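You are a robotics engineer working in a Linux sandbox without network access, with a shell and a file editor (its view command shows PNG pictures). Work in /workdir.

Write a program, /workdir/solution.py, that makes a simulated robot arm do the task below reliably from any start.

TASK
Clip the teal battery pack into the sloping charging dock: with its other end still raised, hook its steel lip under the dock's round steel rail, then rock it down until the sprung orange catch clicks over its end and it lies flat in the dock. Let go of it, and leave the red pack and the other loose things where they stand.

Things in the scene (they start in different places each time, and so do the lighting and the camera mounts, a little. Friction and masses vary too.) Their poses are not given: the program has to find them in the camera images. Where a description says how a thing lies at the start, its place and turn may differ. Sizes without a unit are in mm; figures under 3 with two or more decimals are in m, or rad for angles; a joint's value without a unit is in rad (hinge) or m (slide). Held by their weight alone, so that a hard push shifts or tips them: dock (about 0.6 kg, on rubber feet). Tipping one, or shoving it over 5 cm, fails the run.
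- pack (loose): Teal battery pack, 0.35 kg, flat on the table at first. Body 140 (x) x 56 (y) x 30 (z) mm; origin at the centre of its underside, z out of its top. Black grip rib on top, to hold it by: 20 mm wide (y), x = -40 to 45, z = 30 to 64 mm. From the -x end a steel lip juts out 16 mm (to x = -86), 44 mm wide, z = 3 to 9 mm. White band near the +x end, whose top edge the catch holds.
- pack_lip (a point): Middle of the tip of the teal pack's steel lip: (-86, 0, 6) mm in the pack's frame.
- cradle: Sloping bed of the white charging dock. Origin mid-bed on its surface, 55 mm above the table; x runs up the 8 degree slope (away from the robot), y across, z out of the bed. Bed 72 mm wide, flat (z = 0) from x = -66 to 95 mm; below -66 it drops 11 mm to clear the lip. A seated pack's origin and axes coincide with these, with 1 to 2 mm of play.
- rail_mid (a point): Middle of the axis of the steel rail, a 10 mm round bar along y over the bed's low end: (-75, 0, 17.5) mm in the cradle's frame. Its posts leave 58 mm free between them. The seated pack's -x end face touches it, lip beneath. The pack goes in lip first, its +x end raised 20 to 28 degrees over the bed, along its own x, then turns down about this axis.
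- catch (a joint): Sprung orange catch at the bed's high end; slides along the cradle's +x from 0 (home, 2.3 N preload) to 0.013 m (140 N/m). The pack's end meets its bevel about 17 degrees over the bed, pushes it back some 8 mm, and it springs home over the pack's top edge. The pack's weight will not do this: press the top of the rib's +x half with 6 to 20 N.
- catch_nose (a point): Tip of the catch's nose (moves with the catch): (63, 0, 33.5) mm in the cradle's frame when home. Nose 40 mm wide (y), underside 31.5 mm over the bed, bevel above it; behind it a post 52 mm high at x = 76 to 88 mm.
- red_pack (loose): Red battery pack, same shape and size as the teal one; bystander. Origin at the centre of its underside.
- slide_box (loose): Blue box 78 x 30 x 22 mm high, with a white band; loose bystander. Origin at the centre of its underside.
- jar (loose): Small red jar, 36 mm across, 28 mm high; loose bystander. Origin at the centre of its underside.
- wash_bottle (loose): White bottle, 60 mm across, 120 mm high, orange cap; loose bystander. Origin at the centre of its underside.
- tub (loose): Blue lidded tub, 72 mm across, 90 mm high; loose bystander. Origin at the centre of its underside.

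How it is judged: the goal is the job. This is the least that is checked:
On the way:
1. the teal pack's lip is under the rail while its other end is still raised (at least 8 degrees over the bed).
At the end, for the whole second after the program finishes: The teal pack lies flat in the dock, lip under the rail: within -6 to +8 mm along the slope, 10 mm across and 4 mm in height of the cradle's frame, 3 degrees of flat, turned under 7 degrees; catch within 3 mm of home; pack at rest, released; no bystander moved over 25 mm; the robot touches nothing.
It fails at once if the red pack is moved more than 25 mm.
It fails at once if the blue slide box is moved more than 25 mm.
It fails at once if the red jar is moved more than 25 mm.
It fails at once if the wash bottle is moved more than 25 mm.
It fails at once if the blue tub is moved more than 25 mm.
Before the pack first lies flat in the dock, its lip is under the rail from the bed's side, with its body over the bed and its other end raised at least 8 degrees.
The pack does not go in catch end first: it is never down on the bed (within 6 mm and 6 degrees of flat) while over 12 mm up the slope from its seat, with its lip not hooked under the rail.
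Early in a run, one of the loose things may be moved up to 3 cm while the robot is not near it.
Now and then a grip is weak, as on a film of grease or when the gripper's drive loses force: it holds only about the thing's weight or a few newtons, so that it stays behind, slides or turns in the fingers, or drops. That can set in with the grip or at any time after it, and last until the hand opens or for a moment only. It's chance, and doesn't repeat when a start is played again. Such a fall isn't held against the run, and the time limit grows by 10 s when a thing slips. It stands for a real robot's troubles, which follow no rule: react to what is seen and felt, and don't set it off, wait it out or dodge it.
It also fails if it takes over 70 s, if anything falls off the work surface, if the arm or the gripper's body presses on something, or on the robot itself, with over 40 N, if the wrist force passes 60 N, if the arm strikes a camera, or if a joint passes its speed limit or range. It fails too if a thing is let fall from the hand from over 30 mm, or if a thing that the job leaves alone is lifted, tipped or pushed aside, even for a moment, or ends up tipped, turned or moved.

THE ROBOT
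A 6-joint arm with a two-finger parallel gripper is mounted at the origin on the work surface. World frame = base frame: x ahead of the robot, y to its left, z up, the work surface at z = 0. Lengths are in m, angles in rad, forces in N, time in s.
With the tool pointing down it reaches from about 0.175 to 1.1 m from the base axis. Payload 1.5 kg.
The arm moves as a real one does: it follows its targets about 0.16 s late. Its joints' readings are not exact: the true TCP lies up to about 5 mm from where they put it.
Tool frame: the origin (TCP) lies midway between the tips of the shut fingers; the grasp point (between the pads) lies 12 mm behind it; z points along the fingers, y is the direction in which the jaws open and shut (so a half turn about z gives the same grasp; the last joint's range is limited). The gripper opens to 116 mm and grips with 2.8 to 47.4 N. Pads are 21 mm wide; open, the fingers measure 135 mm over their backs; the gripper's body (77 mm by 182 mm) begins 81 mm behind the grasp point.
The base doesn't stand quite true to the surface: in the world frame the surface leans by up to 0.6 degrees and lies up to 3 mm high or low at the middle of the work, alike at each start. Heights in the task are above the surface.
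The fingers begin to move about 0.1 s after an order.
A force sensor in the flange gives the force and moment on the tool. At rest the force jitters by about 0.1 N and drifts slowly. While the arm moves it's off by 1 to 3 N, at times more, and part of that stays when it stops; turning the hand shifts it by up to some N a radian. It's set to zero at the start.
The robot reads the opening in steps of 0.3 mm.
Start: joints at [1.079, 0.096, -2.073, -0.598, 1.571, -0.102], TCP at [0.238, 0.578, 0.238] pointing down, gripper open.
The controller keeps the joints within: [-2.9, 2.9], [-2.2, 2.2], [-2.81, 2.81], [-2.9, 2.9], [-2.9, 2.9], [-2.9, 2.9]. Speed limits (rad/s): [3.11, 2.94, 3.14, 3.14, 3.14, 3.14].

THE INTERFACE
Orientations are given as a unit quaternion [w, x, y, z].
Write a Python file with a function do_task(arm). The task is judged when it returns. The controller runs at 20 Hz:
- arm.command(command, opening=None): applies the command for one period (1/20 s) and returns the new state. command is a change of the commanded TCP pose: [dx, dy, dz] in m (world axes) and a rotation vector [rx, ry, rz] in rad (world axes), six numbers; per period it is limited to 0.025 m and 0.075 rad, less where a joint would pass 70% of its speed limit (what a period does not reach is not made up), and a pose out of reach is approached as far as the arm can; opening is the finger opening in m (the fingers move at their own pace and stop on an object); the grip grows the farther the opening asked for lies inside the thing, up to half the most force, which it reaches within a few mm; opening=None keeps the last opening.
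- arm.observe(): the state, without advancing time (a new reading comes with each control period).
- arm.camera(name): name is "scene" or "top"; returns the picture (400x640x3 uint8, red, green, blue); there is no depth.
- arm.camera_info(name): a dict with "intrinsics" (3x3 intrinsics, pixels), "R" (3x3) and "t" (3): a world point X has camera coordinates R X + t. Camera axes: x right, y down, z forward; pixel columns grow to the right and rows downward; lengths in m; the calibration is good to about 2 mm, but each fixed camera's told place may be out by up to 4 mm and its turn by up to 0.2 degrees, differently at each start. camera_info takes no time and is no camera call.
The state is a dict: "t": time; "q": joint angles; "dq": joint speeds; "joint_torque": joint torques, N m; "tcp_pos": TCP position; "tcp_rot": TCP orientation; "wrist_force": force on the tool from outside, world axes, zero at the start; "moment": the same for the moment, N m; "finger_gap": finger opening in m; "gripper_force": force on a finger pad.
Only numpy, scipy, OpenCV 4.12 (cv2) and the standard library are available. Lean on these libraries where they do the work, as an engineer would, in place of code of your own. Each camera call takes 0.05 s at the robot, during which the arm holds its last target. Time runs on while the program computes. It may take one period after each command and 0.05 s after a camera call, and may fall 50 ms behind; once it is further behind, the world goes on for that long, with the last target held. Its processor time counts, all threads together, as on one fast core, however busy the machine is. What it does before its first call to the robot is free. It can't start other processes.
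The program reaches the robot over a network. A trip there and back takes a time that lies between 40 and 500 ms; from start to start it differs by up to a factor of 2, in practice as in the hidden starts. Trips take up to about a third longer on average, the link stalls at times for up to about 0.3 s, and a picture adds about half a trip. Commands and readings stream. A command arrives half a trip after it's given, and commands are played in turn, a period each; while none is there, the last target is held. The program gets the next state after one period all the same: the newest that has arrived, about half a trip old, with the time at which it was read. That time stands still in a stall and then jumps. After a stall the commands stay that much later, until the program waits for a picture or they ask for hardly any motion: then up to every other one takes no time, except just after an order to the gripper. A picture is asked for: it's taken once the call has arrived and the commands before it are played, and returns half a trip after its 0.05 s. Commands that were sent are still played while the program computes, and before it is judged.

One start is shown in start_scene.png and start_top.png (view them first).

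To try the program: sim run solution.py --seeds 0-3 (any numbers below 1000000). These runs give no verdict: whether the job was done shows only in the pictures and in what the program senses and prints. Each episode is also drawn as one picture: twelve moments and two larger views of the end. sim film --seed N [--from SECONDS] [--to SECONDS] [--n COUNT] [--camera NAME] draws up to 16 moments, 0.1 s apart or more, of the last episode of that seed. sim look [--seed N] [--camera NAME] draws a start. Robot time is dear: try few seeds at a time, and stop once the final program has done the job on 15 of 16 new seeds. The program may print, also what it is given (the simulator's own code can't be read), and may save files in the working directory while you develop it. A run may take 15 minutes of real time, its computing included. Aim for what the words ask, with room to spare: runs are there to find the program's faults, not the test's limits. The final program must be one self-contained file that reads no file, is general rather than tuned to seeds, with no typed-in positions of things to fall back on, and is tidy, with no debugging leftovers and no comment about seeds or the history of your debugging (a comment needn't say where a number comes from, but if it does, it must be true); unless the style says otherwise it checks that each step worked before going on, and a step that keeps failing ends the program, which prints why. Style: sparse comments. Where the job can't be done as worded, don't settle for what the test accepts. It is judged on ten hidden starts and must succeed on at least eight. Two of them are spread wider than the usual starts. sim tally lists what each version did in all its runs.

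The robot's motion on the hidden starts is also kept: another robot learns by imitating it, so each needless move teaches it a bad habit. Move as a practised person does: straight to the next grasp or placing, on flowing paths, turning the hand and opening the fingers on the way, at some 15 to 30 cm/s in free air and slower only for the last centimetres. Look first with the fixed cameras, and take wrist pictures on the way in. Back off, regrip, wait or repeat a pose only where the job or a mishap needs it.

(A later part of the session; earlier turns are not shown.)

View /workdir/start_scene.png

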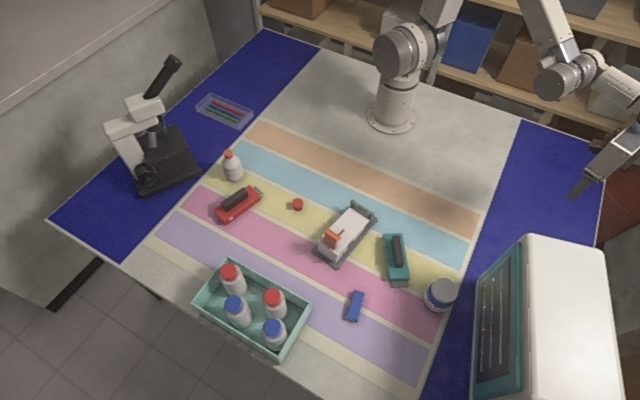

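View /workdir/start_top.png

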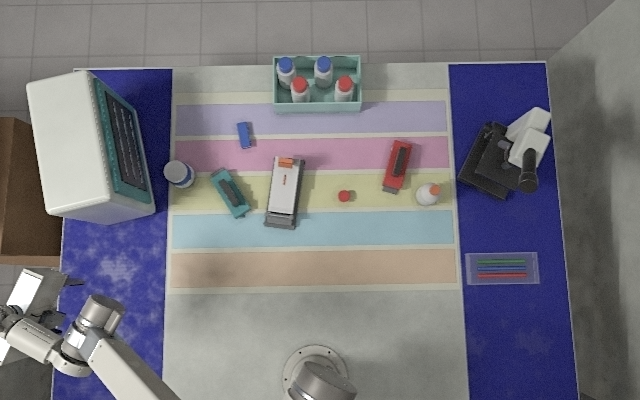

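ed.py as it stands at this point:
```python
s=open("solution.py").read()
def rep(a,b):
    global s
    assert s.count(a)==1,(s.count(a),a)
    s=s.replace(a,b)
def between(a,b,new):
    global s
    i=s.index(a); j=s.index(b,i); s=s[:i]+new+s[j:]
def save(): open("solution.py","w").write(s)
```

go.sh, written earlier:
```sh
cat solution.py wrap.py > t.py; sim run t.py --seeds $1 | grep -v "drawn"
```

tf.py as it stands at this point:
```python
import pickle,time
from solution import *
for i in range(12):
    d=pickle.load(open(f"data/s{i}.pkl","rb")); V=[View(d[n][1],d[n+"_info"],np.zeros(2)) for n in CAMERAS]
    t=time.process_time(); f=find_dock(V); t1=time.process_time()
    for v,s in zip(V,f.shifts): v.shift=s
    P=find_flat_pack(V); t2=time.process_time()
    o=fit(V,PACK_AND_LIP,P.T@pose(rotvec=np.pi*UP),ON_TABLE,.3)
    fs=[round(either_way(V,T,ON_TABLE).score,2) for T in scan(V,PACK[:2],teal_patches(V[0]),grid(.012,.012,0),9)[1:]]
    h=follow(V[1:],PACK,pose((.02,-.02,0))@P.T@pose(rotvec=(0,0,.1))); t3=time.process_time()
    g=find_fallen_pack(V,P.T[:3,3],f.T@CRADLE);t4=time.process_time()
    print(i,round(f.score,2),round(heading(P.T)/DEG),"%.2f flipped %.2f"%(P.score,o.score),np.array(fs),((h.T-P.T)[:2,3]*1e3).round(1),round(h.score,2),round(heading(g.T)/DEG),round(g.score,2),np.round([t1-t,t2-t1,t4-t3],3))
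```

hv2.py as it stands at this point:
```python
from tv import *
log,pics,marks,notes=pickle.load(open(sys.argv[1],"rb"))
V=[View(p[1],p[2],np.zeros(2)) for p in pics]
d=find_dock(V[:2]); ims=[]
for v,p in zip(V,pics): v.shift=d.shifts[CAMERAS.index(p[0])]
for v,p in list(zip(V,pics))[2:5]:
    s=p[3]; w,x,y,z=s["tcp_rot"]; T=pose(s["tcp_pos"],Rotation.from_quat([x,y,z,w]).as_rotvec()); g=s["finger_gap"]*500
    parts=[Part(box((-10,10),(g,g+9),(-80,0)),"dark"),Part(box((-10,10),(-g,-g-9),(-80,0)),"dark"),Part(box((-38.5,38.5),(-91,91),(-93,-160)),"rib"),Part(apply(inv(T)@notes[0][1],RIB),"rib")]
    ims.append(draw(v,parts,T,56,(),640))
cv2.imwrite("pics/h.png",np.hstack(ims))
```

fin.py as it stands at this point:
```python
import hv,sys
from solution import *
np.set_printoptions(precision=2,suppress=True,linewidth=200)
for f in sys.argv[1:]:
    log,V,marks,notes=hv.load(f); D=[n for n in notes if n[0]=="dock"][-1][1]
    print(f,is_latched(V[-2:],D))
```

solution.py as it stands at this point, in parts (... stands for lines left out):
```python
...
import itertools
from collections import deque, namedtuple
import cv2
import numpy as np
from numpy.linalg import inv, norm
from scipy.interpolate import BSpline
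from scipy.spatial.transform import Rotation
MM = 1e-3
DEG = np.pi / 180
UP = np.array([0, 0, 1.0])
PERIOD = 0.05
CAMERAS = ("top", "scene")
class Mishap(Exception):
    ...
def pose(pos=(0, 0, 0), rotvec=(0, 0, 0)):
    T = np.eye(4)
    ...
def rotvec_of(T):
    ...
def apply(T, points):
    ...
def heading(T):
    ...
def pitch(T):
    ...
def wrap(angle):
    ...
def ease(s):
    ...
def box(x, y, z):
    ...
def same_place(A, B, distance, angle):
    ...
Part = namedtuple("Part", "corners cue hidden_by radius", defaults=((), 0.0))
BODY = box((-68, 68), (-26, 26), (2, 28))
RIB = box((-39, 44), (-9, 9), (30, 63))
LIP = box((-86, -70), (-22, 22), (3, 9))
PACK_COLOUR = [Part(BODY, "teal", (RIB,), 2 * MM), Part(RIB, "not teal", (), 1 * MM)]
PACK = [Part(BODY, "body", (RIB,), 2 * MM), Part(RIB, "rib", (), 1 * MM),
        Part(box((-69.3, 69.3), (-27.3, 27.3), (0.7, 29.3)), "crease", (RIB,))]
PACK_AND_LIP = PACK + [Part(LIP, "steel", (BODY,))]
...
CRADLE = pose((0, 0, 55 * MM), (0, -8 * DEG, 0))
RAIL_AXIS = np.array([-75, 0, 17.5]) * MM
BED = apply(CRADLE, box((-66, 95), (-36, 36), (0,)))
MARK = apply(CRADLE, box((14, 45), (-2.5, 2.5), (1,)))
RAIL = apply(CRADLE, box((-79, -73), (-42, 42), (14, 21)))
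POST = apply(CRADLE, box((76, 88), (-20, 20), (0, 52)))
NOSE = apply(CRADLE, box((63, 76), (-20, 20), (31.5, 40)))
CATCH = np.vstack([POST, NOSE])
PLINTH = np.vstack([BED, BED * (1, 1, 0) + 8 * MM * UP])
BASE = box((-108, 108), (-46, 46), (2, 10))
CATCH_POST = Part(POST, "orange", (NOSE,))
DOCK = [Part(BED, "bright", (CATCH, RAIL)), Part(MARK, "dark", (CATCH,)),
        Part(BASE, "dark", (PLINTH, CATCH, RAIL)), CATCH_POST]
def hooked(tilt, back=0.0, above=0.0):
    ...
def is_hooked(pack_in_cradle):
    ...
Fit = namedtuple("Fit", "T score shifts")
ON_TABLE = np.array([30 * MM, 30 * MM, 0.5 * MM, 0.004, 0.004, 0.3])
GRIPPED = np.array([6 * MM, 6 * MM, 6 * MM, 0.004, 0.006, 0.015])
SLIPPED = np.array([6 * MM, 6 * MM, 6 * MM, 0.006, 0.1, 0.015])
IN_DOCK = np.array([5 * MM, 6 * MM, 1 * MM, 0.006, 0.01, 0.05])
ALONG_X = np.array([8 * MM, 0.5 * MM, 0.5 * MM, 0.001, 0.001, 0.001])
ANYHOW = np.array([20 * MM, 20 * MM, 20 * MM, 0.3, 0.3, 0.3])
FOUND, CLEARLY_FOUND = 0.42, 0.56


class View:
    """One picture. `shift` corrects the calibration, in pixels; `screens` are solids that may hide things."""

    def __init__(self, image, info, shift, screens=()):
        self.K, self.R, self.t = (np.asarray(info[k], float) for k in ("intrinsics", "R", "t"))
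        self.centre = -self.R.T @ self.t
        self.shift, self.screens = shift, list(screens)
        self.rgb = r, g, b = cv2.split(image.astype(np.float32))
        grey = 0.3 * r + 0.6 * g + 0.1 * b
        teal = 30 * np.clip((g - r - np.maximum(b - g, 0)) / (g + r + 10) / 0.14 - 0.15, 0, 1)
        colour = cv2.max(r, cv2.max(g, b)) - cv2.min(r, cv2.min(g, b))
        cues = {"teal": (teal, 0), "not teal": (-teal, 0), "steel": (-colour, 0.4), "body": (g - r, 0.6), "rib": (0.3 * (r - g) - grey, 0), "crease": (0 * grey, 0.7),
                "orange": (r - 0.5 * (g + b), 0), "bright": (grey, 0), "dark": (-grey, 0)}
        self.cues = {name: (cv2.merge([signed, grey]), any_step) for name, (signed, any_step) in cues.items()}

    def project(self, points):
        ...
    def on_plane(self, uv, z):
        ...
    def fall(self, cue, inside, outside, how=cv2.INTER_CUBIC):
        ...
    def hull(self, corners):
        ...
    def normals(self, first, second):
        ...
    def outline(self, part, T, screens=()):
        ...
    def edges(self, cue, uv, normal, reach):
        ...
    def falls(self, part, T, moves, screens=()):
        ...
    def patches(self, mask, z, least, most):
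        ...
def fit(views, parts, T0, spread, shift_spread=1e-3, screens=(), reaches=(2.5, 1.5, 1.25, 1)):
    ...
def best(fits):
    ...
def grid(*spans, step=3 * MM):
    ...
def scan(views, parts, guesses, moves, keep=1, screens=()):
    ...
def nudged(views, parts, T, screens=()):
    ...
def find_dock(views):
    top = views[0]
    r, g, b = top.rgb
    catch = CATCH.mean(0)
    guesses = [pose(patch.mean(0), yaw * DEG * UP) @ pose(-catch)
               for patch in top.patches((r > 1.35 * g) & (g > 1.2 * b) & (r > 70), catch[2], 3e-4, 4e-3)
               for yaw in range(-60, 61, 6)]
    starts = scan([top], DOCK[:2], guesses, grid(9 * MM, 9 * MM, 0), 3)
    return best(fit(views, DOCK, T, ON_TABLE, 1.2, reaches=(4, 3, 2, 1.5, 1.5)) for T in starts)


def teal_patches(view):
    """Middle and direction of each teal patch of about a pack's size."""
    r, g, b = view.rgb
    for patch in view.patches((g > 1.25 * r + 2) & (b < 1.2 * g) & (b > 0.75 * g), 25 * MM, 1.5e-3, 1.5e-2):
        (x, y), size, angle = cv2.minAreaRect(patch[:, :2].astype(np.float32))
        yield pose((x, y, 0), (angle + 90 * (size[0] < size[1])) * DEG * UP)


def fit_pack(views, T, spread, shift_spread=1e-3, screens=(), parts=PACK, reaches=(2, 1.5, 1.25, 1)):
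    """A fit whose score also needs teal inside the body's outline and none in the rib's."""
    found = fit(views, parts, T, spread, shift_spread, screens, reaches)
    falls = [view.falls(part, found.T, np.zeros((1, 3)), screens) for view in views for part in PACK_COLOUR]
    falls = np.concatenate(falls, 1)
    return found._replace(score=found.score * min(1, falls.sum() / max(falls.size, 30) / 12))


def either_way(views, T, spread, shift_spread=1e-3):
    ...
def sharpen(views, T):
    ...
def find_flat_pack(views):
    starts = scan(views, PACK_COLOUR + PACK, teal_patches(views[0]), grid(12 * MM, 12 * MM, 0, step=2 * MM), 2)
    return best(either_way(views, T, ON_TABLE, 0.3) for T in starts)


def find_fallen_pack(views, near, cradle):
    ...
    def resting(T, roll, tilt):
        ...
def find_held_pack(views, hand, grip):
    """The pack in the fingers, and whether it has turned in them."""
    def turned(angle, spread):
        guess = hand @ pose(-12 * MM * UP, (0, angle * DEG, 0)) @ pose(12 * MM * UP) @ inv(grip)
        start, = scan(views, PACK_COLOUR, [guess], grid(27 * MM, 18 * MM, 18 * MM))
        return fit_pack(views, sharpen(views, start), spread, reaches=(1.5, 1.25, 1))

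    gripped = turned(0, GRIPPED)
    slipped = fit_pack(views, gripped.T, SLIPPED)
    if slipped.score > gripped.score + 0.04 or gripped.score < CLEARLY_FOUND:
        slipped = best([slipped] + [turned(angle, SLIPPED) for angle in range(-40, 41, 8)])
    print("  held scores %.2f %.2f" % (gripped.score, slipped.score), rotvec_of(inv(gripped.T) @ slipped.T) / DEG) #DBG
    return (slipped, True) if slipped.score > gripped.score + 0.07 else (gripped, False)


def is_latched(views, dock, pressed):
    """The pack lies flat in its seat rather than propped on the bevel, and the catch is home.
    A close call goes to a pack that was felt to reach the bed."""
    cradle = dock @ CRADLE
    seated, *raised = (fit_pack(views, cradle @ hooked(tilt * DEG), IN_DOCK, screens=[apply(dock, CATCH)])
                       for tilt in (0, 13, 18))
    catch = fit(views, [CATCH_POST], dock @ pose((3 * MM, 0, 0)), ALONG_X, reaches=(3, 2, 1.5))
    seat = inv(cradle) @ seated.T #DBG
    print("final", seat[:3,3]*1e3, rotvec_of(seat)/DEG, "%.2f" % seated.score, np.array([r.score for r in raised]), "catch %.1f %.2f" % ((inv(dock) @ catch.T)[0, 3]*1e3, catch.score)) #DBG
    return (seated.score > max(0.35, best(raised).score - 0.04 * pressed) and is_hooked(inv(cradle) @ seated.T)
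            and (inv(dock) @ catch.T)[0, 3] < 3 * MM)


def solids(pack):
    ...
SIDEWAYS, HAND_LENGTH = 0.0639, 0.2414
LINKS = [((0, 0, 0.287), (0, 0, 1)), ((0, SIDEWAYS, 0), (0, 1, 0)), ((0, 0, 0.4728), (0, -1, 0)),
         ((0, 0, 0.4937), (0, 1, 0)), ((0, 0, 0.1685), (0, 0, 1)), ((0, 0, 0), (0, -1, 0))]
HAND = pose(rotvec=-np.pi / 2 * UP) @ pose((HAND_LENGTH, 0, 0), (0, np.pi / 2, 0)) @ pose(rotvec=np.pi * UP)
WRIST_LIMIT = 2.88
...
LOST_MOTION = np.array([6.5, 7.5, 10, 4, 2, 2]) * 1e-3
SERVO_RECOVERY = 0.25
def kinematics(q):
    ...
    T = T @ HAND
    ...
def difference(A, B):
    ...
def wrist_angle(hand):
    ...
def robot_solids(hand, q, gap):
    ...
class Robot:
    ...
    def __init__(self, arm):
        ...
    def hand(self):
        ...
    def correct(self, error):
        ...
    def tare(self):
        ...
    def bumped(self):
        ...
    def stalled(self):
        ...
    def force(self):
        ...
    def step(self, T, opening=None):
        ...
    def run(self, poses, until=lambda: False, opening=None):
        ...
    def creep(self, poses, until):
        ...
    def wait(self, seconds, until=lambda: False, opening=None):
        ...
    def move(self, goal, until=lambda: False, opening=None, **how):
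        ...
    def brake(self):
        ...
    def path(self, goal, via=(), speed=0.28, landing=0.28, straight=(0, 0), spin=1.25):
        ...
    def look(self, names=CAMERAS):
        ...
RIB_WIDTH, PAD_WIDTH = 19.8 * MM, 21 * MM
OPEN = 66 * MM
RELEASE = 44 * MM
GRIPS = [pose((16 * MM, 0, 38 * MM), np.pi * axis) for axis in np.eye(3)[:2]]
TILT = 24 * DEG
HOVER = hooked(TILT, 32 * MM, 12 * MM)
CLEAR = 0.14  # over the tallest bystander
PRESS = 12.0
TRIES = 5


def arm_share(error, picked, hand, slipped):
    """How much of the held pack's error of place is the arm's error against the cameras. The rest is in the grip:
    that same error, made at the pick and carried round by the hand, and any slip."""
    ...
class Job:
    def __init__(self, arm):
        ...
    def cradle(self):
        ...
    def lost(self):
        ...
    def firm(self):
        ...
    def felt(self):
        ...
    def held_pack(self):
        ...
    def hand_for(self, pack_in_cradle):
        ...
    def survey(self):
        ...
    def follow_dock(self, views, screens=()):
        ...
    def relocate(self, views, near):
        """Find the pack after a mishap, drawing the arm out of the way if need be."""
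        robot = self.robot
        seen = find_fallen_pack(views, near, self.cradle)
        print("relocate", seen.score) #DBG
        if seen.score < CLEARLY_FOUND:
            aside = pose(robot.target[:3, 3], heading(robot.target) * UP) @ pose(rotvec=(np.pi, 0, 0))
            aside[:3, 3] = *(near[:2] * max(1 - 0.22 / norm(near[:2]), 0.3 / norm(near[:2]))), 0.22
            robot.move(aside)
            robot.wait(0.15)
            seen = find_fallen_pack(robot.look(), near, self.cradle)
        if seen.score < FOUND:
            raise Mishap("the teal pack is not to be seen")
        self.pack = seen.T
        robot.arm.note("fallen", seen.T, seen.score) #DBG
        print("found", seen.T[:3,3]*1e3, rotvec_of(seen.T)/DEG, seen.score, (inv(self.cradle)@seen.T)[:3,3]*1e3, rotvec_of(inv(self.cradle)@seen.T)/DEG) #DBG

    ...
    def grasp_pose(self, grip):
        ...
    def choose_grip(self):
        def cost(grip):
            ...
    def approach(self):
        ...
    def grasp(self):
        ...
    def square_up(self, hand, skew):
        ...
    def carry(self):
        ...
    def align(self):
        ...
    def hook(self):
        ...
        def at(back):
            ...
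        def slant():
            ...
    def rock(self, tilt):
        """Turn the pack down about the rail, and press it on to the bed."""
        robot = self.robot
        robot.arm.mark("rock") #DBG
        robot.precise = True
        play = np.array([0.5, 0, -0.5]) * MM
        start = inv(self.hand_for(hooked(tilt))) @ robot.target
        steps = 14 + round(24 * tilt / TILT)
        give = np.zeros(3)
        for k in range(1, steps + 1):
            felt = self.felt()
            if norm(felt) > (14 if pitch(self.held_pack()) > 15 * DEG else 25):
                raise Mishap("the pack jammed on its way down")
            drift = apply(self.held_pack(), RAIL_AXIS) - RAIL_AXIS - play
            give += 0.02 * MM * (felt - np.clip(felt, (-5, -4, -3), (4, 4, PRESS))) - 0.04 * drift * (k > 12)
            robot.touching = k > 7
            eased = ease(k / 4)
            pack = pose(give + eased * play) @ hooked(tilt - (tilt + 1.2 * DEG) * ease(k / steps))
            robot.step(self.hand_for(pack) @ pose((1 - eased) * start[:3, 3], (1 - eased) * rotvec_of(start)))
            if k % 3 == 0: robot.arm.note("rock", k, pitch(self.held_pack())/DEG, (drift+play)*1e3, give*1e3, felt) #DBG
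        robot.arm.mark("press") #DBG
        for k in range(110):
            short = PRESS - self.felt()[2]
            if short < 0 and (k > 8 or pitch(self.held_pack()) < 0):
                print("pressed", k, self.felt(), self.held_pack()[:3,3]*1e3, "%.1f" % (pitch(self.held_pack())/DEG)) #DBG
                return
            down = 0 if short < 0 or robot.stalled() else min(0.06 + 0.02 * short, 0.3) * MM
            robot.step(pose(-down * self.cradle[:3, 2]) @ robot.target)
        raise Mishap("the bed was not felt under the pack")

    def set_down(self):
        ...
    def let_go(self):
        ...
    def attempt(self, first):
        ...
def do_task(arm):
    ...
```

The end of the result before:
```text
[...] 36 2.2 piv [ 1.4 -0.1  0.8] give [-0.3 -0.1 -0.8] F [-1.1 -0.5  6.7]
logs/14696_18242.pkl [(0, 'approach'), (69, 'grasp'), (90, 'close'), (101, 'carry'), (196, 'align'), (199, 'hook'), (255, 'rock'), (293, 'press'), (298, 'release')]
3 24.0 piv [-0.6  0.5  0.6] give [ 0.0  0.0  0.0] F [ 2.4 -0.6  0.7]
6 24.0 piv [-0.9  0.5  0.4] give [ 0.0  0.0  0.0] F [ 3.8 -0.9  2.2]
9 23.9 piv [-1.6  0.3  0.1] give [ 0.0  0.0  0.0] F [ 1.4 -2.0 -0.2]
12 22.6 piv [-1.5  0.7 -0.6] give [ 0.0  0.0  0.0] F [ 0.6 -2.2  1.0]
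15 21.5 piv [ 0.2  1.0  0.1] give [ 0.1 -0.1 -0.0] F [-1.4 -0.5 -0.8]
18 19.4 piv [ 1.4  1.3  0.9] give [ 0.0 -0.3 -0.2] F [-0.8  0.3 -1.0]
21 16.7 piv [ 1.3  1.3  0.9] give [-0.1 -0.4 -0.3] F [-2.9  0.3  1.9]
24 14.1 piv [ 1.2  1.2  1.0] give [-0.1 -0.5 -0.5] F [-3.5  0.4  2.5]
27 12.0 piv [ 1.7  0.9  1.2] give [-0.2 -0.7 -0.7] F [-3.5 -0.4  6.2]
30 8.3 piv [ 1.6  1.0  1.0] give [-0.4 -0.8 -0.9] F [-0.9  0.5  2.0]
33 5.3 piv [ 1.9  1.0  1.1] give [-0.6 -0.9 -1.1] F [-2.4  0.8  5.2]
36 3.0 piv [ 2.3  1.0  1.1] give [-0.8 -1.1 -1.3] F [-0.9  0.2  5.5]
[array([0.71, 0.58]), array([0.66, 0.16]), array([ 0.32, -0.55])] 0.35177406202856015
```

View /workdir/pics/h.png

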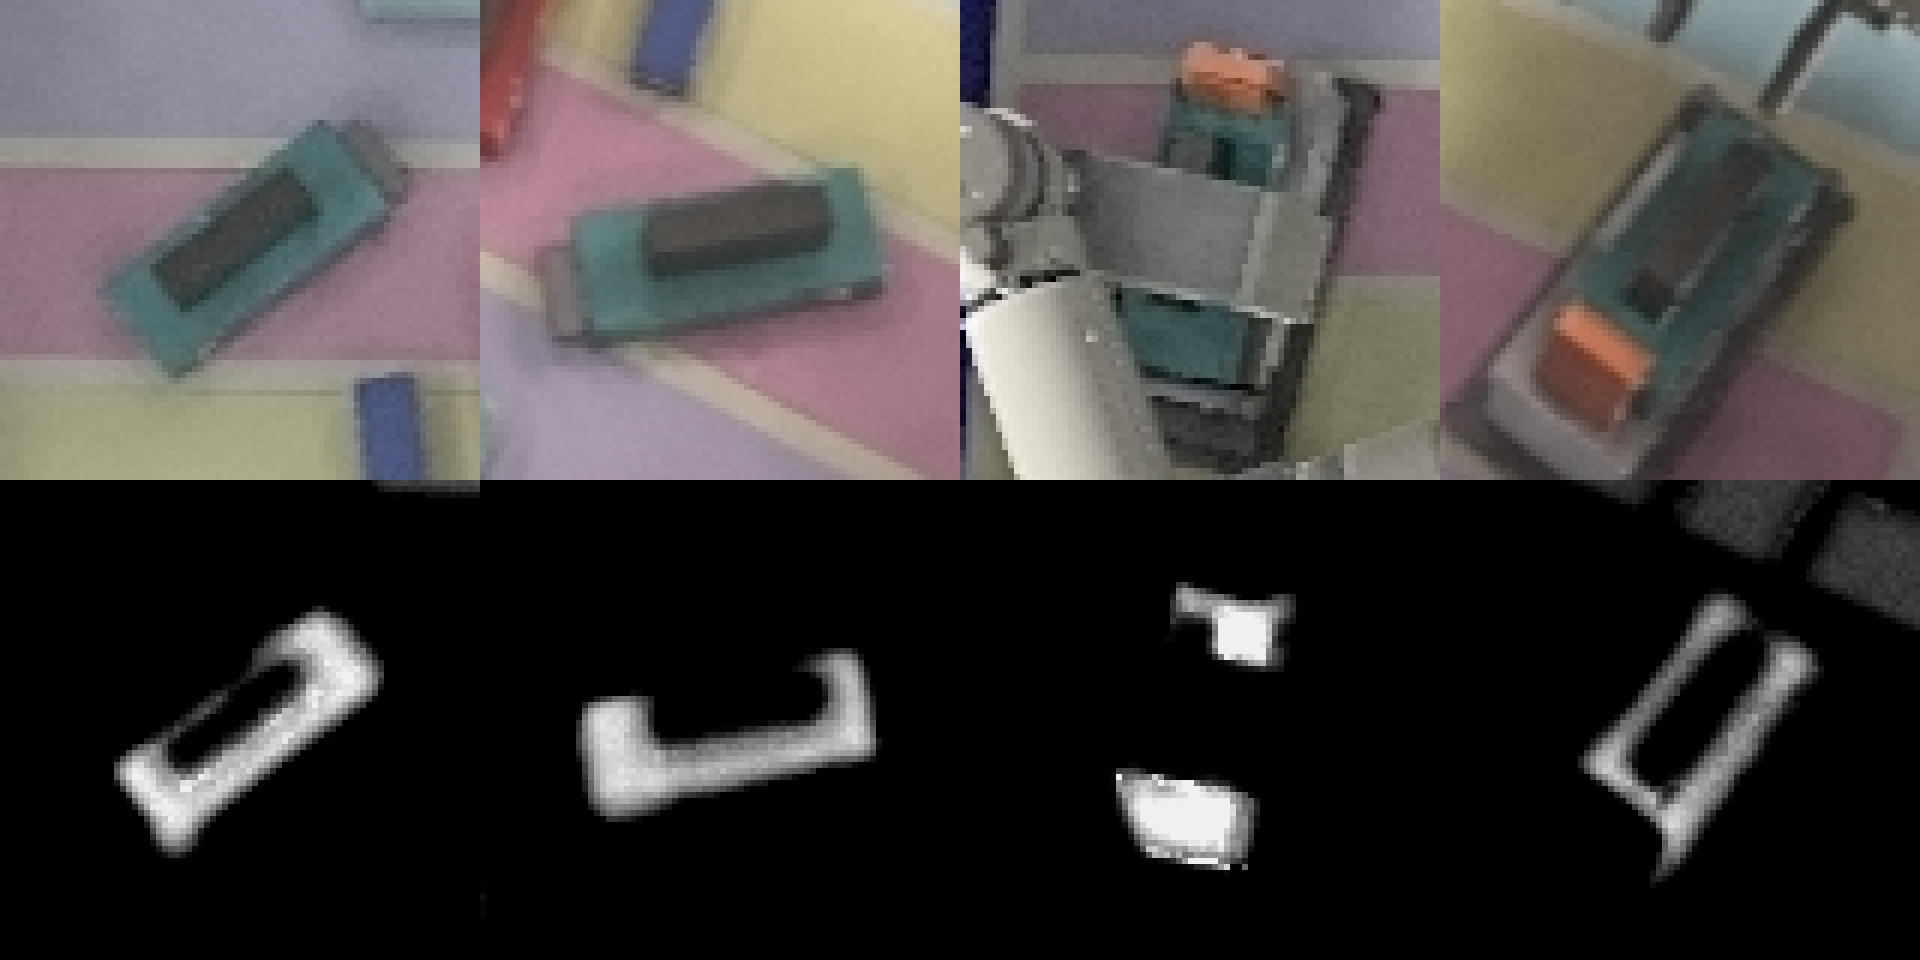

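```bash
cd /workdir; python3 - <<'E'
from ed import *
rep('''        self.rgb = r, g, b = cv2.split(image.astype(np.float32))
''','''        coarse = image[::8, ::8].reshape(-1, 3) + 1.0
        cast = np.median(coarse / coarse[:, 1:2], 0)
        self.rgb = r, g, b = [channel / np.float32(k) for channel, k in zip(cv2.split(image), cast)]
''')
rep("teal = 30 * np.clip((g - r - np.maximum(b - g, 0)) / (g + r + 10) / 0.14 - 0.15, 0, 1)","self.teal = teal = 30 * np.clip((g - r - np.maximum(b - g, 0)) / (g + r + 10) / 0.15 - 0.1, 0, 1)")
rep('''    r, g, b = view.rgb
    for patch in view.patches((g > 1.25 * r + 2) & (b < 1.2 * g) & (b > 0.75 * g), 25 * MM, 1.5e-3, 1.5e-2):''','''    for patch in view.patches(view.teal > 16, 25 * MM, 1.2e-3, 1.5e-2):''')
rep("max(falls.size, 30) / 12","max(falls.size, 30) / 6")
rep("FOUND, CLEARLY_FOUND = 0.42, 0.56","FOUND, CLEARLY_FOUND = 0.36, 0.56")
rep("max(0.35, best(raised)","max(FOUND, best(raised)")
rep("grid(12 * MM, 12 * MM, 0, step=2 * MM), 2)","grid(16 * MM, 16 * MM, 0, step=2 * MM), 2)")
rep("PRESS = 12.0","PRESS = 10.0")
rep("(tilt + 1.2 * DEG)","(tilt + 0.3 * DEG)")
rep("play = np.array([0.5, 0, -0.5]) * MM","play = np.array([0.5, 0, 0.5]) * MM")
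rep("min(0.06 + 0.02 * short, 0.3) * MM","min(0.07 + 0.018 * short, 0.25) * MM")
rep("robot.step(pose(-down * self.cradle[:3, 2]) @ robot.target)","robot.step(pose(self.cradle[:3, :3] @ (-0.5 * down, 0, -down)) @ robot.target)")
rep("if short < 0 and (k > 8 or pitch(self.held_pack()) < 0):","if short < 0 and (k > 8 or pitch(self.held_pack()) < 0.5 * DEG):")
save()
E
cat > tf.py <<'E'
import pickle,time,glob
from solution import *
np.set_printoptions(precision=2,suppress=True,linewidth=200)
ims=[]
for i in range(12):
    d=pickle.load(open(f"data/s{i}.pkl","rb")); V=[View(d[n][1],d[n+"_info"],np.zeros(2)) for n in CAMERAS]
    t=time.process_time(); f=find_dock(V); t1=time.process_time()
    for v,s in zip(V,f.shifts): v.shift=s
    P=find_flat_pack(V); t2=time.process_time()
    o=fit_pack(V,P.T@pose(rotvec=np.pi*UP),ON_TABLE,.3,parts=PACK_AND_LIP)
    fs=[round(either_way(V,T,ON_TABLE).score,2) for T in scan(V,PACK_COLOUR+PACK,teal_patches(V[0]),grid(.012,.012,0),9)[1:]]
    h=fit_pack(V[1:],nudged(V[1:],PACK_COLOUR+PACK,pose((.02,-.02,0))@P.T@pose(rotvec=(0,0,.1))),ON_TABLE); t3=time.process_time()
    g=find_fallen_pack(V,P.T[:3,3],f.T@CRADLE);t4=time.process_time()
    col=[np.concatenate([v.falls(p,P.T,np.zeros((1,3))) for p in PACK_COLOUR],1).mean() for v in V]
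    print(i,round(f.score,2),round(heading(P.T)/DEG),"%.2f flipped %.2f"%(P.score,o.score),np.array(fs),np.array(col),((h.T-P.T)[:2,3]*1e3).round(1),round(h.score,2),round(heading(g.T)/DEG),round(g.score,2),np.round([t1-t,t2-t1,t4-t3],3))
    ims.append(np.hstack([v.teal[120:320,140:500]*8 for v in V]))
cv2.imwrite("pics/h.png",np.vstack([np.hstack(ims[i:i+2]) for i in range(0,12,2)]))
E
python3 tf.py; sed -i 's/is_latched(V\[-2:\],D)/is_latched(V[-2:],D,False)/' fin.py; python3 fin.py logs/14693_18114.pkl logs/14256_9299.pkl logs/14566_137*.pkl
```

View /workdir/pics/h.png

```text
0 0.75 174 0.59 flipped 0.51 [0.2  0.09 0.09 0.06 0.04] [16.96 11.53] [-0.8 -1.1] 0.53 174 0.56 [0.08 0.09 0.12]
1 0.82 -159 0.73 flipped 0.66 [0.16 0.12 0.15 0.06] [15.99 14.66] [0.2 0.1] 0.71 -159 0.73 [0.09 0.08 0.3 ]
2 0.72 19 0.68 flipped 0.59 [0.23 0.11 0.11 0.06 0.04] [19.71 17.14] [0.9 0.1] 0.62 19 0.67 [0.09 0.09 0.32]
3 0.76 73 0.70 flipped 0.63 [0.19 0.15 0.09 0.04 0.06] [11.57 10.58] [ 0.6 -0.4] 0.69 72 0.68 [0.09 0.09 0.1 ]
4 0.71 52 0.58 flipped 0.51 [0.22 0.1  0.09 0.05 0.08 0.04] [12.51 12.05] [1.5 0.3] 0.56 53 0.53 [0.07 0.09 0.67]
5 0.66 -73 0.66 flipped 0.60 [0.2  0.12 0.15 0.07 0.04] [12.51 13.46] [-1.9  0.2] 0.69 -73 0.57 [0.07 0.09 0.1 ]
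final [ 1.9   2.21 -0.02] [ 0.01 -0.02  0.12] 0.46 [0.33 0.25] catch -0.2 0.33
logs/14693_18114.pkl True
final [-3.78 -0.33  0.  ] [ 0.02 -0.07 -0.3 ] 0.54 [0.7  0.73] catch 3.5 0.59
logs/14256_9299.pkl False
final [-1.27 -1.63  0.02] [ 0.04 -0.01 -0.61] 0.56 [0.52 0.46] catch 0.6 0.36
logs/14566_13736.pkl True
final [-0.6   2.24 -0.08] [ 0.    0.   -0.74] 0.62 [0.27 0.21] catch -0.7 0.37
logs/14566_13739.pkl True
Traceback (most recent call last):
  File "/workdir/tf.py", line 8, in <module>
    for v,s in zip(V,f.shifts): v.shift=s
               ~~~^^^^^^^^^^^^
TypeError: 'NoneType' object is not iterable
```

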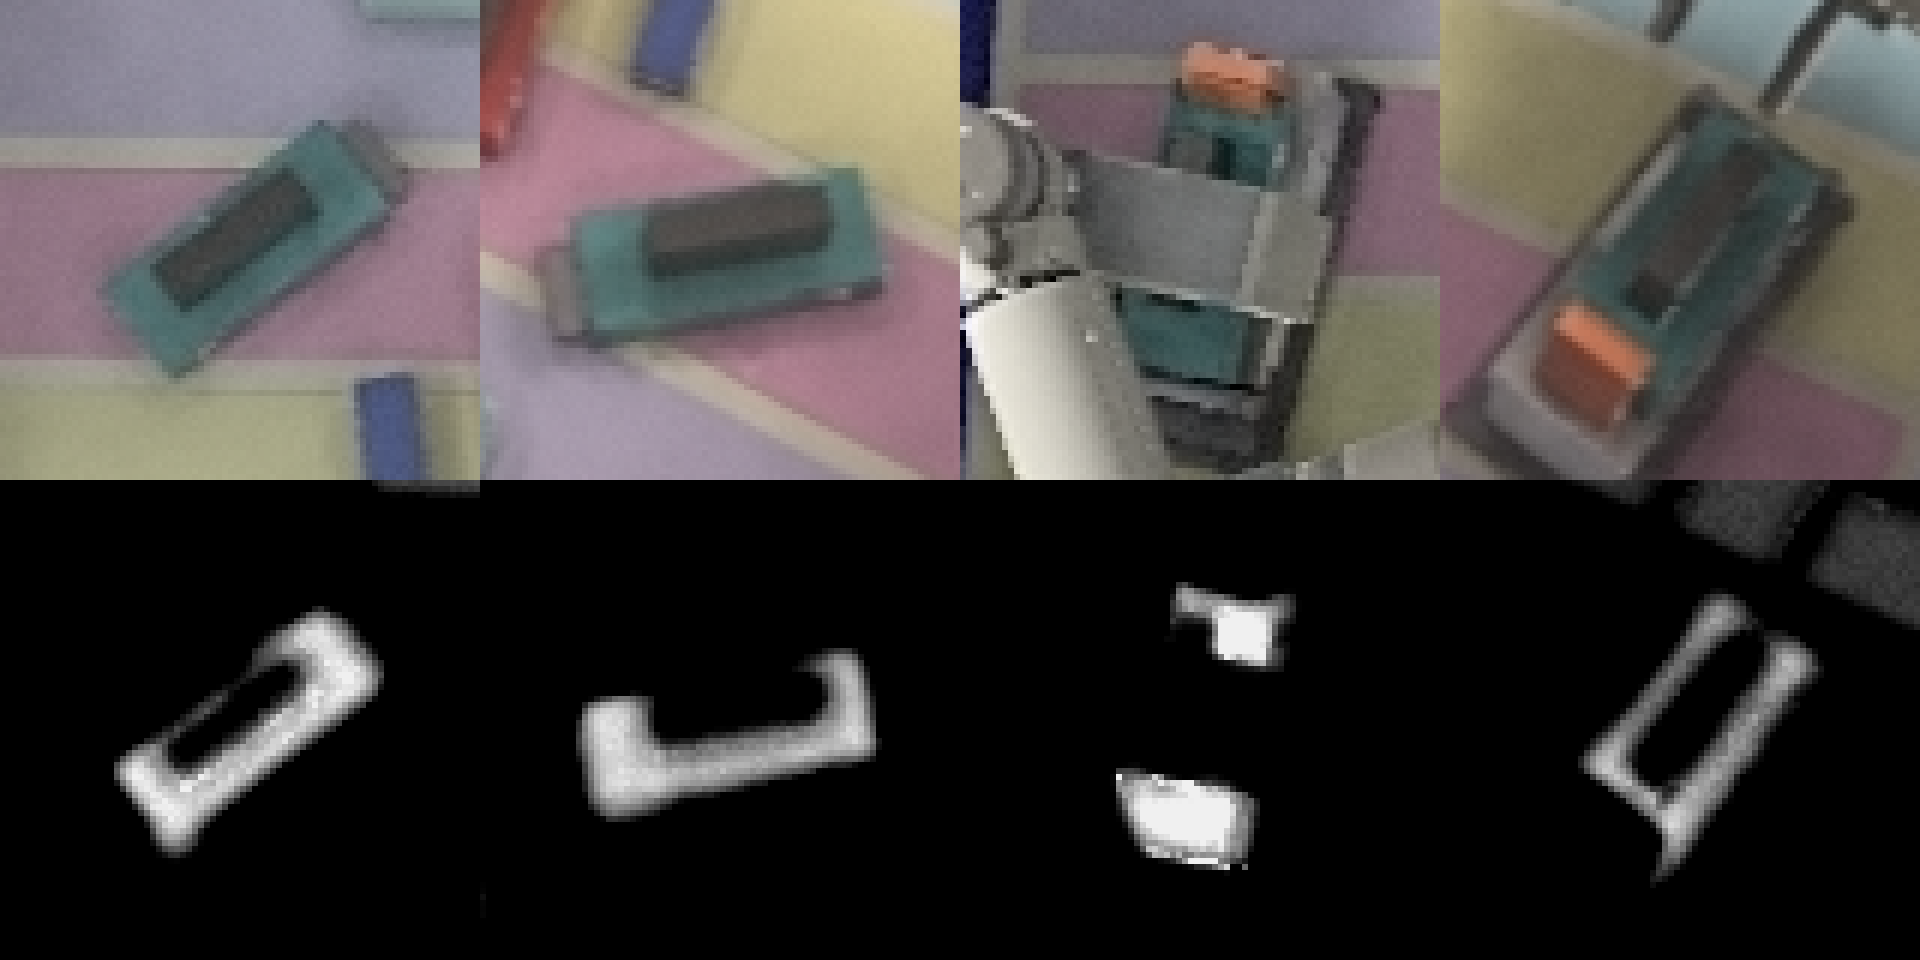

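```bash
cd /workdir; python3 - <<'E'
from ed import *
rep('''               for patch in top.patches((r > 1.35 * g) & (g > 1.2 * b) & (r > 70), catch[2], 3e-4, 4e-3)
''','''               for least in (1.22, 1.4)
               for patch in top.patches((r > least * g) & (g > 1.1 * b) & (r > 60), catch[2], 3e-4, 4e-3)
''')
rep("range(-60, 61, 6)","range(-56, 57, 7)")
rep("view.patches(view.teal > 16,","view.patches(view.teal > 14,")
save()
E
python3 tf.py
```

View /workdir/pics/h.png

```text
0 0.75 174 0.59 flipped 0.51 [0.2  0.1  0.1  0.04] [16.97 11.53] [-0.8 -1.1] 0.53 174 0.56 [0.13 0.09 0.1 ]
1 0.82 -159 0.73 flipped 0.66 [0.16 0.12 0.15 0.06] [15.96 14.64] [0.1 0. ] 0.71 -159 0.74 [0.14 0.08 0.3 ]
2 0.72 19 0.68 flipped 0.59 [0.23 0.12 0.11 0.04] [19.73 17.13] [0.8 0.1] 0.62 19 0.67 [0.16 0.09 0.32]
3 0.76 73 0.70 flipped 0.63 [0.22 0.15 0.1  0.04] [11.53 10.58] [ 0.6 -0.5] 0.68 73 0.68 [0.11 0.08 0.1 ]
4 0.71 52 0.59 flipped 0.50 [0.21 0.11 0.11 0.04] [12.51 12.04] [1.4 0.3] 0.55 52 0.53 [0.12 0.08 0.39]
5 0.66 -73 0.66 flipped 0.60 [0.19 0.15 0.12 0.04] [12.51 13.46] [-1.9  0.1] 0.69 -73 0.57 [0.14 0.08 0.1 ]
6 0.73 129 0.60 flipped 0.54 [0.14 0.16 0.05 0.03 0.03] [6.61 6.96] [ 0.2 -0.3] 0.58 129 0.6 [0.11 0.09 0.14]
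7 0.73 -171 0.60 flipped 0.55 [0.18 0.12 0.11 0.03] [18.96 12.65] [ 0.5 -0.1] 0.46 -171 0.61 [0.15 0.08 0.1 ]
8 0.72 132 0.65 flipped 0.58 [0.12 0.17 0.1  0.03] [19.94 13.57] [0.5 0.8] 0.69 132 0.64 [0.11 0.08 0.1 ]
9 0.71 170 0.70 flipped 0.63 [0.23 0.09 0.1  0.04] [18.51 11.24] [-1.4 -0.7] 0.69 170 0.68 [0.11 0.08 0.1 ]
10 0.68 -90 0.65 flipped 0.57 [0.19 0.09 0.1  0.02] [15.51  9.59] [-0.6 -0.1] 0.65 -89 0.64 [0.11 0.08 0.1 ]
11 0.68 42 0.68 flipped 0.59 [0.23 0.12 0.12 0.03] [12.62 17.  ] [1.3 0.5] 0.59 42 0.65 [0.12 0.08 0.1 ]
[ WARN:0@6.743] global loadsave.cpp:1063 imwrite_ Unsupported depth image for selected encoder is fallbacked to CV_8U.
```

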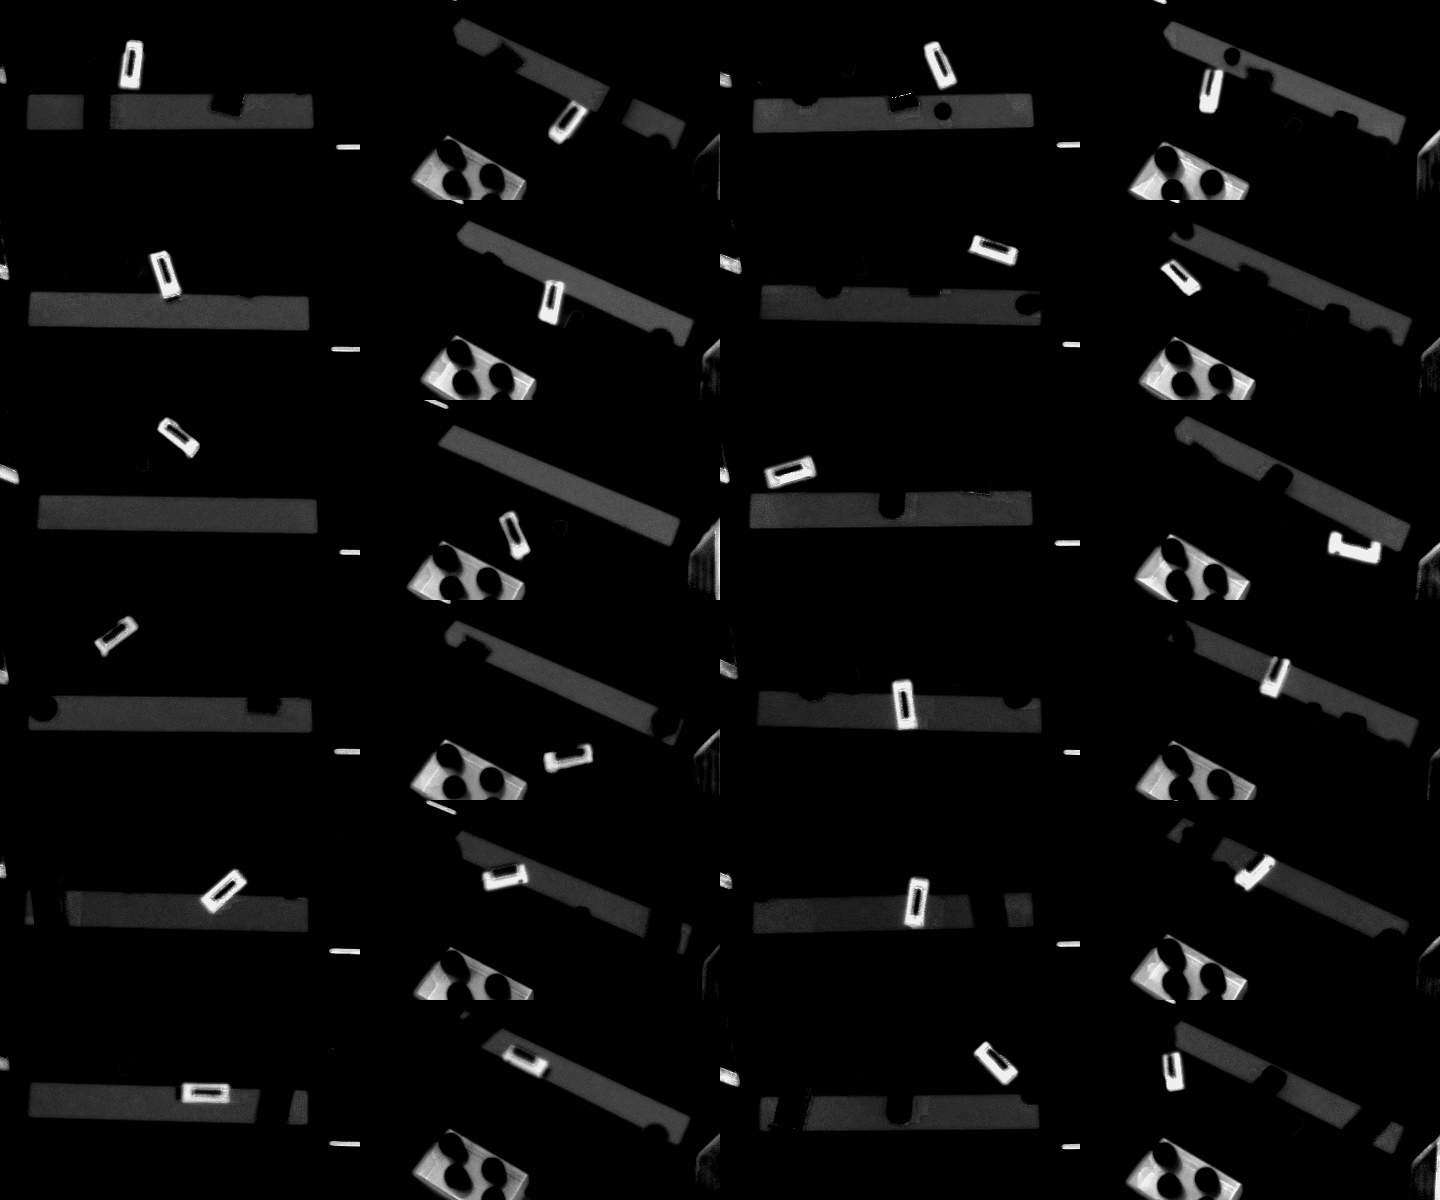

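```bash
cd /workdir; python3 - <<'E'
from ed import *
rep("max(falls.size, 30) / 6","max(falls.size, 30) / 4")
rep("view.teal > 14,","view.teal > 13,")
rep("FOUND, CLEARLY_FOUND = 0.36, 0.56","FOUND, WELL_FOUND, CLEARLY_FOUND = 0.36, 0.48, 0.58")
rep("        if seen.score < CLEARLY_FOUND:\n            aside","        if seen.score < WELL_FOUND:\n            aside")
save()
E
bash go.sh 6-6 | grep -v "held scores"; bash go.sh 9-15 | grep -v "held scores"
```

```text
seed 6: ran (18.25 s, 0.7 s of it while the program computed)
  peaks (forces smoothed over 0.04 s; joint_speed as a share of its limit): {'wrist_N': 31.22, 'joint_speed': 0.25}
  printed:
    pack [-0.36  0.24  0.01] 0.0 0.69
    dock [ 0.1  -0.19  0.02] -0.3 0.64
    skew 0.0 q6 1.07
    dock [ 0.16  0.72 -0.01] 0.2 0.56
    held [5.46 2.79 4.61] [-0.   -0.02 -0.09] 0.62 lag [0.19 0.65 1.11] q6 2.58 2.58
    offset [4.18 2.87 3.08]
    touch 0.5 0.8 [ 1.64 -0.35 -0.  ] -0
    pressed 5 [-6.15  3.96 26.65] [ 3.33 -0.17  0.41] 0.2
    dock [ 4.16  0.71 -0.03] 0.1 0.50
    final [-0.26 -2.76  0.13] [0.01 0.02 0.01] 0.67 [0.32 0.25] catch -0.1 0.28
    The pack is latched in the dock.
    logs/14794_21933.pkl
1 run
seed 9: ran (17.93 s, 0.74 s of it while the program computed)
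  peaks (forces smoothed over 0.04 s; joint_speed as a share of its limit): {'wrist_N': 23.06, 'joint_speed': 0.34}
  printed:
    pack [ 17.89 -15.79  -0.  ] 1.1 0.63
    pack [-0.66 -0.5  -0.  ] -0.3 0.65
    dock [-0.17 -0.2  -0.02] 0.0 0.66
    skew 0.0 q6 -0.11
    dock [-0.32  0.5   0.05] 0.0 0.60
    held [7.52 7.25 6.24] [ 0.   -0.06 -0.22] 0.75 lag [0.01 0.75 0.78] q6 2.15 2.15
    offset [4.27 6.81 3.18]
    touch 2.4 0.7 [2.68 1.07 0.5 ] 10
    pressed 6 [ 1.75  3.02 18.94] [ 4.32 -1.04  1.25] 0.3
    dock [3.59 0.68 0.09] -0.1 0.63
    final [ 0.7  -4.39 -0.21] [-0.02 -0.04  0.79] 0.74 [0.41 0.36] catch -0.0 0.64
    The pack is latched in the dock.
    logs/14808_22749.pkl
seed 10: ran (18.37 s, 1.1 s of it while the program computed)
  peaks (forces smoothed over 0.04 s; joint_speed as a share of its limit): {'wrist_N': 33.96, 'joint_speed': 0.45}
  printed:
    pack [ 0.13 -0.6  -0.  ] 0.1 0.64
    dock [-15.3    7.46   0.02] 0.6 0.67
    skew 0.0 q6 1.16
    dock [-0.17  1.    0.  ] -0.3 0.59
    held [2.77 9.06 6.88] [0.01 0.06 0.22] 0.57 lag [0.19 0.79 1.12] q6 -0.67 -0.67
    offset [-4.67 10.32  0.97]
    touch 1.7 0.6 [ 2.23 -0.51  1.96] 41
      again [8.38 1.26 3.96] 25
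    pressed 6 [ 0.73  0.6  17.77] [ 3.38 -0.09  0.69] 0.4
    dock [ 5.05  0.41 -0.02] -0.5 0.60
    final [ 0.99 -7.19  0.19] [0.03 0.   0.19] 0.68 [0.36 0.3 ] catch -0.1 0.38
    The pack is latched in the dock.
    logs/14807_22751.pkl
seed 11: ran (24.33 s, 1.54 s of it while the program computed)
  peaks (forces smoothed over 0.04 s; joint_speed as a share of its limit): {'wrist_N': 26.88, 'joint_speed': 0.41}
  printed:
    pack [ -8.08 -19.83  -0.  ] 0.6 0.57
    pack [-0.47 -0.08 -0.  ] -0.2 0.57
    dock [-0.09 -0.09  0.02] 0.2 0.62
    skew 0.0 q6 -1.31
    dock [ 0.17 -0.49 -0.04] 0.2 0.60
    held [-6.81  2.53 -7.8 ] [ 0.   -0.01 -0.01] 0.59 lag [0.13 0.28 0.95] q6 0.81 0.81
    offset [-1.32  1.23 -7.37]
    touch -1.3 0.5 [ 1.28 -0.4   0.78] 31
      again [ 4.22 -1.38  1.28] 17
    Attempt 1: the pack jammed on its way down.
    dock [ 7.96 -0.76 -0.04] -0.0 0.51
    final [-1.18 -1.01  0.05] [ 0.01  0.   -0.27] 0.14 [0.38 0.48] catch 1.0 0.32
    relocate 0.5212080301870234
    found [454.6  314.43  78.68] [ -1.53 -27.53 -14.61] 0.5212080301870234 [ 3.58  1.39 23.43] [  1.55 -19.51  -1.7 ]
    skew 0.0 q6 0.84
    pressed 8 [ 7.76 -1.69 10.09] [4.91 0.68 1.83] 0.4
    dock [ 2.27  2.15 -0.01] -0.4 0.57
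    final [-1.17 -0.63  0.09] [ 0.05 -0.   -0.38] 0.51 [0.36 0.31] catch 0.2 0.27
    The pack is latched in the dock.
    logs/14813_22753.pkl
seed 12: ran (19.32 s, 0.73 s of it while the program computed)
  peaks (forces smoothed over 0.04 s; joint_speed as a share of its limit): {'wrist_N': 26.01, 'joint_speed': 0.36}
  printed:
    pack [ -8.32 -20.1   -0.01] 0.6 0.80
    pack [-0.12  0.03 -0.  ] 0.0 0.79
    dock [ 0.02 -0.11 -0.01] -0.2 0.62
    skew 0.0 q6 0.48
    dock [-0.15  0.02 -0.02] 0.1 0.53
    held [4.2  6.22 4.01] [ 0.   -0.08 -0.39] 0.74 lag [-0.32  0.86  0.4 ] q6 2.70 2.70
    offset [4.31 6.2  3.04]
    touch 0.6 0.8 [ 1.53 -0.46  0.15] 6
    pressed 5 [-6.16  0.35 23.23] [ 4.68 -0.54  2.29] 0.5
    dock [ 1.73 -0.06 -0.03] -0.3 0.49
    final [ 3.53 -2.7   0.02] [ 0.03 -0.01  0.42] 0.63 [0.23 0.13] catch -0.4 0.36
    The pack is latched in the dock.
    logs/14808_22752.pkl
seed 13: ran (18.27 s, 1.04 s of it while the program computed)
  peaks (forces smoothed over 0.04 s; joint_speed as a share of its limit): {'wrist_N': 34.58, 'joint_speed': 0.3}
  printed:
    pack [-0.29 -0.61  0.  ] -0.1 0.61
    dock [ 16.75 -18.42  -0.03] -0.4 0.71
    skew 0.0 q6 0.33
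    dock [-0.04  0.44  0.04] 0.3 0.66
    held [-1.21  5.55  1.91] [0.02 0.04 0.26] 0.51 lag [0.12 0.54 0.92] q6 -0.38 -0.38
    offset [-2.9   5.76 -1.02]
    touch -1.8 0.4 [-0.09  0.44  0.07] 142
      again [3.35 0.52 0.06] 1
    pressed 8 [-3.72 -0.4  15.5 ] [3.19 0.65 0.71] 0.4
    dock [ 2.89 -0.19  0.03] 0.5 0.61
    final [ 0.36 -1.39  0.06] [-0.   0.  -0.9] 0.69 [0.28 0.21] catch -1.4 0.34
    The pack is latched in the dock.
    logs/14819_24100.pkl
seed 14: ran (19.89 s, 0.77 s of it while the program computed)
  peaks (forces smoothed over 0.04 s; joint_speed as a share of its limit): {'wrist_N': 11.58, 'joint_speed': 0.32}
  printed:
    pack [ 0.81  1.23 -0.01] 0.2 0.56
    dock [-13.39   7.39   0.04] -0.0 0.80
    skew 0.0 q6 1.43
    dock [-0.11  0.6  -0.01] -0.2 0.78
    held [4.2  7.49 0.3 ] [-0.   -0.01  0.13] 0.59 lag [0.12 0.13 0.94] q6 -0.19 -0.19
    offset [-0.18  6.67 -1.74]
    touch -3.0 0.5 [ 1.85 -0.24 -0.21] -6
    pressed 9 [ 4.07 -2.01 11.67] [3.85 0.15 1.06] 0.2
    dock [ 4.12  0.49 -0.01] 0.1 0.73
    final [-2.56 -0.89  0.11] [ 0.    0.11 -0.42] 0.44 [0.39 0.37] catch -0.4 0.48
    The pack is latched in the dock.
    logs/14820_24275.pkl
seed 15: ran (20.31 s, 0.75 s of it while the program computed)
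  peaks (forces smoothed over 0.04 s; joint_speed as a share of its limit): {'wrist_N': 11.61, 'joint_speed': 0.26}
  printed:
    pack [22.71  2.7   0.01] -0.3 0.64
    pack [ 0.29 -0.13 -0.  ] -0.1 0.63
    dock [0.24 0.07 0.01] -0.1 0.75
    skew 0.0 q6 1.41
    dock [-0.09  0.14  0.01] -0.3 0.64
    held [ 4.27  1.79 -2.61] [ 0.01 -0.01 -0.16] 0.72 lag [0.13 0.18 1.27] q6 0.56 0.56
    offset [ 2.51  2.2  -2.73]
    touch -1.7 0.5 [ 2.11 -0.13 -0.3 ] -8
    pressed 8 [ 9.    0.18 10.81] [3.75 0.26 0.32] 0.2
    dock [ 4.54 -0.    0.03] 0.0 0.64
    final [-0.54  1.7   0.28] [ 0.02 -0.   -0.32] 0.57 [0.4  0.32] catch -0.0 0.52
    The pack is latched in the dock.
    logs/14822_24300.pkl
7 run
```

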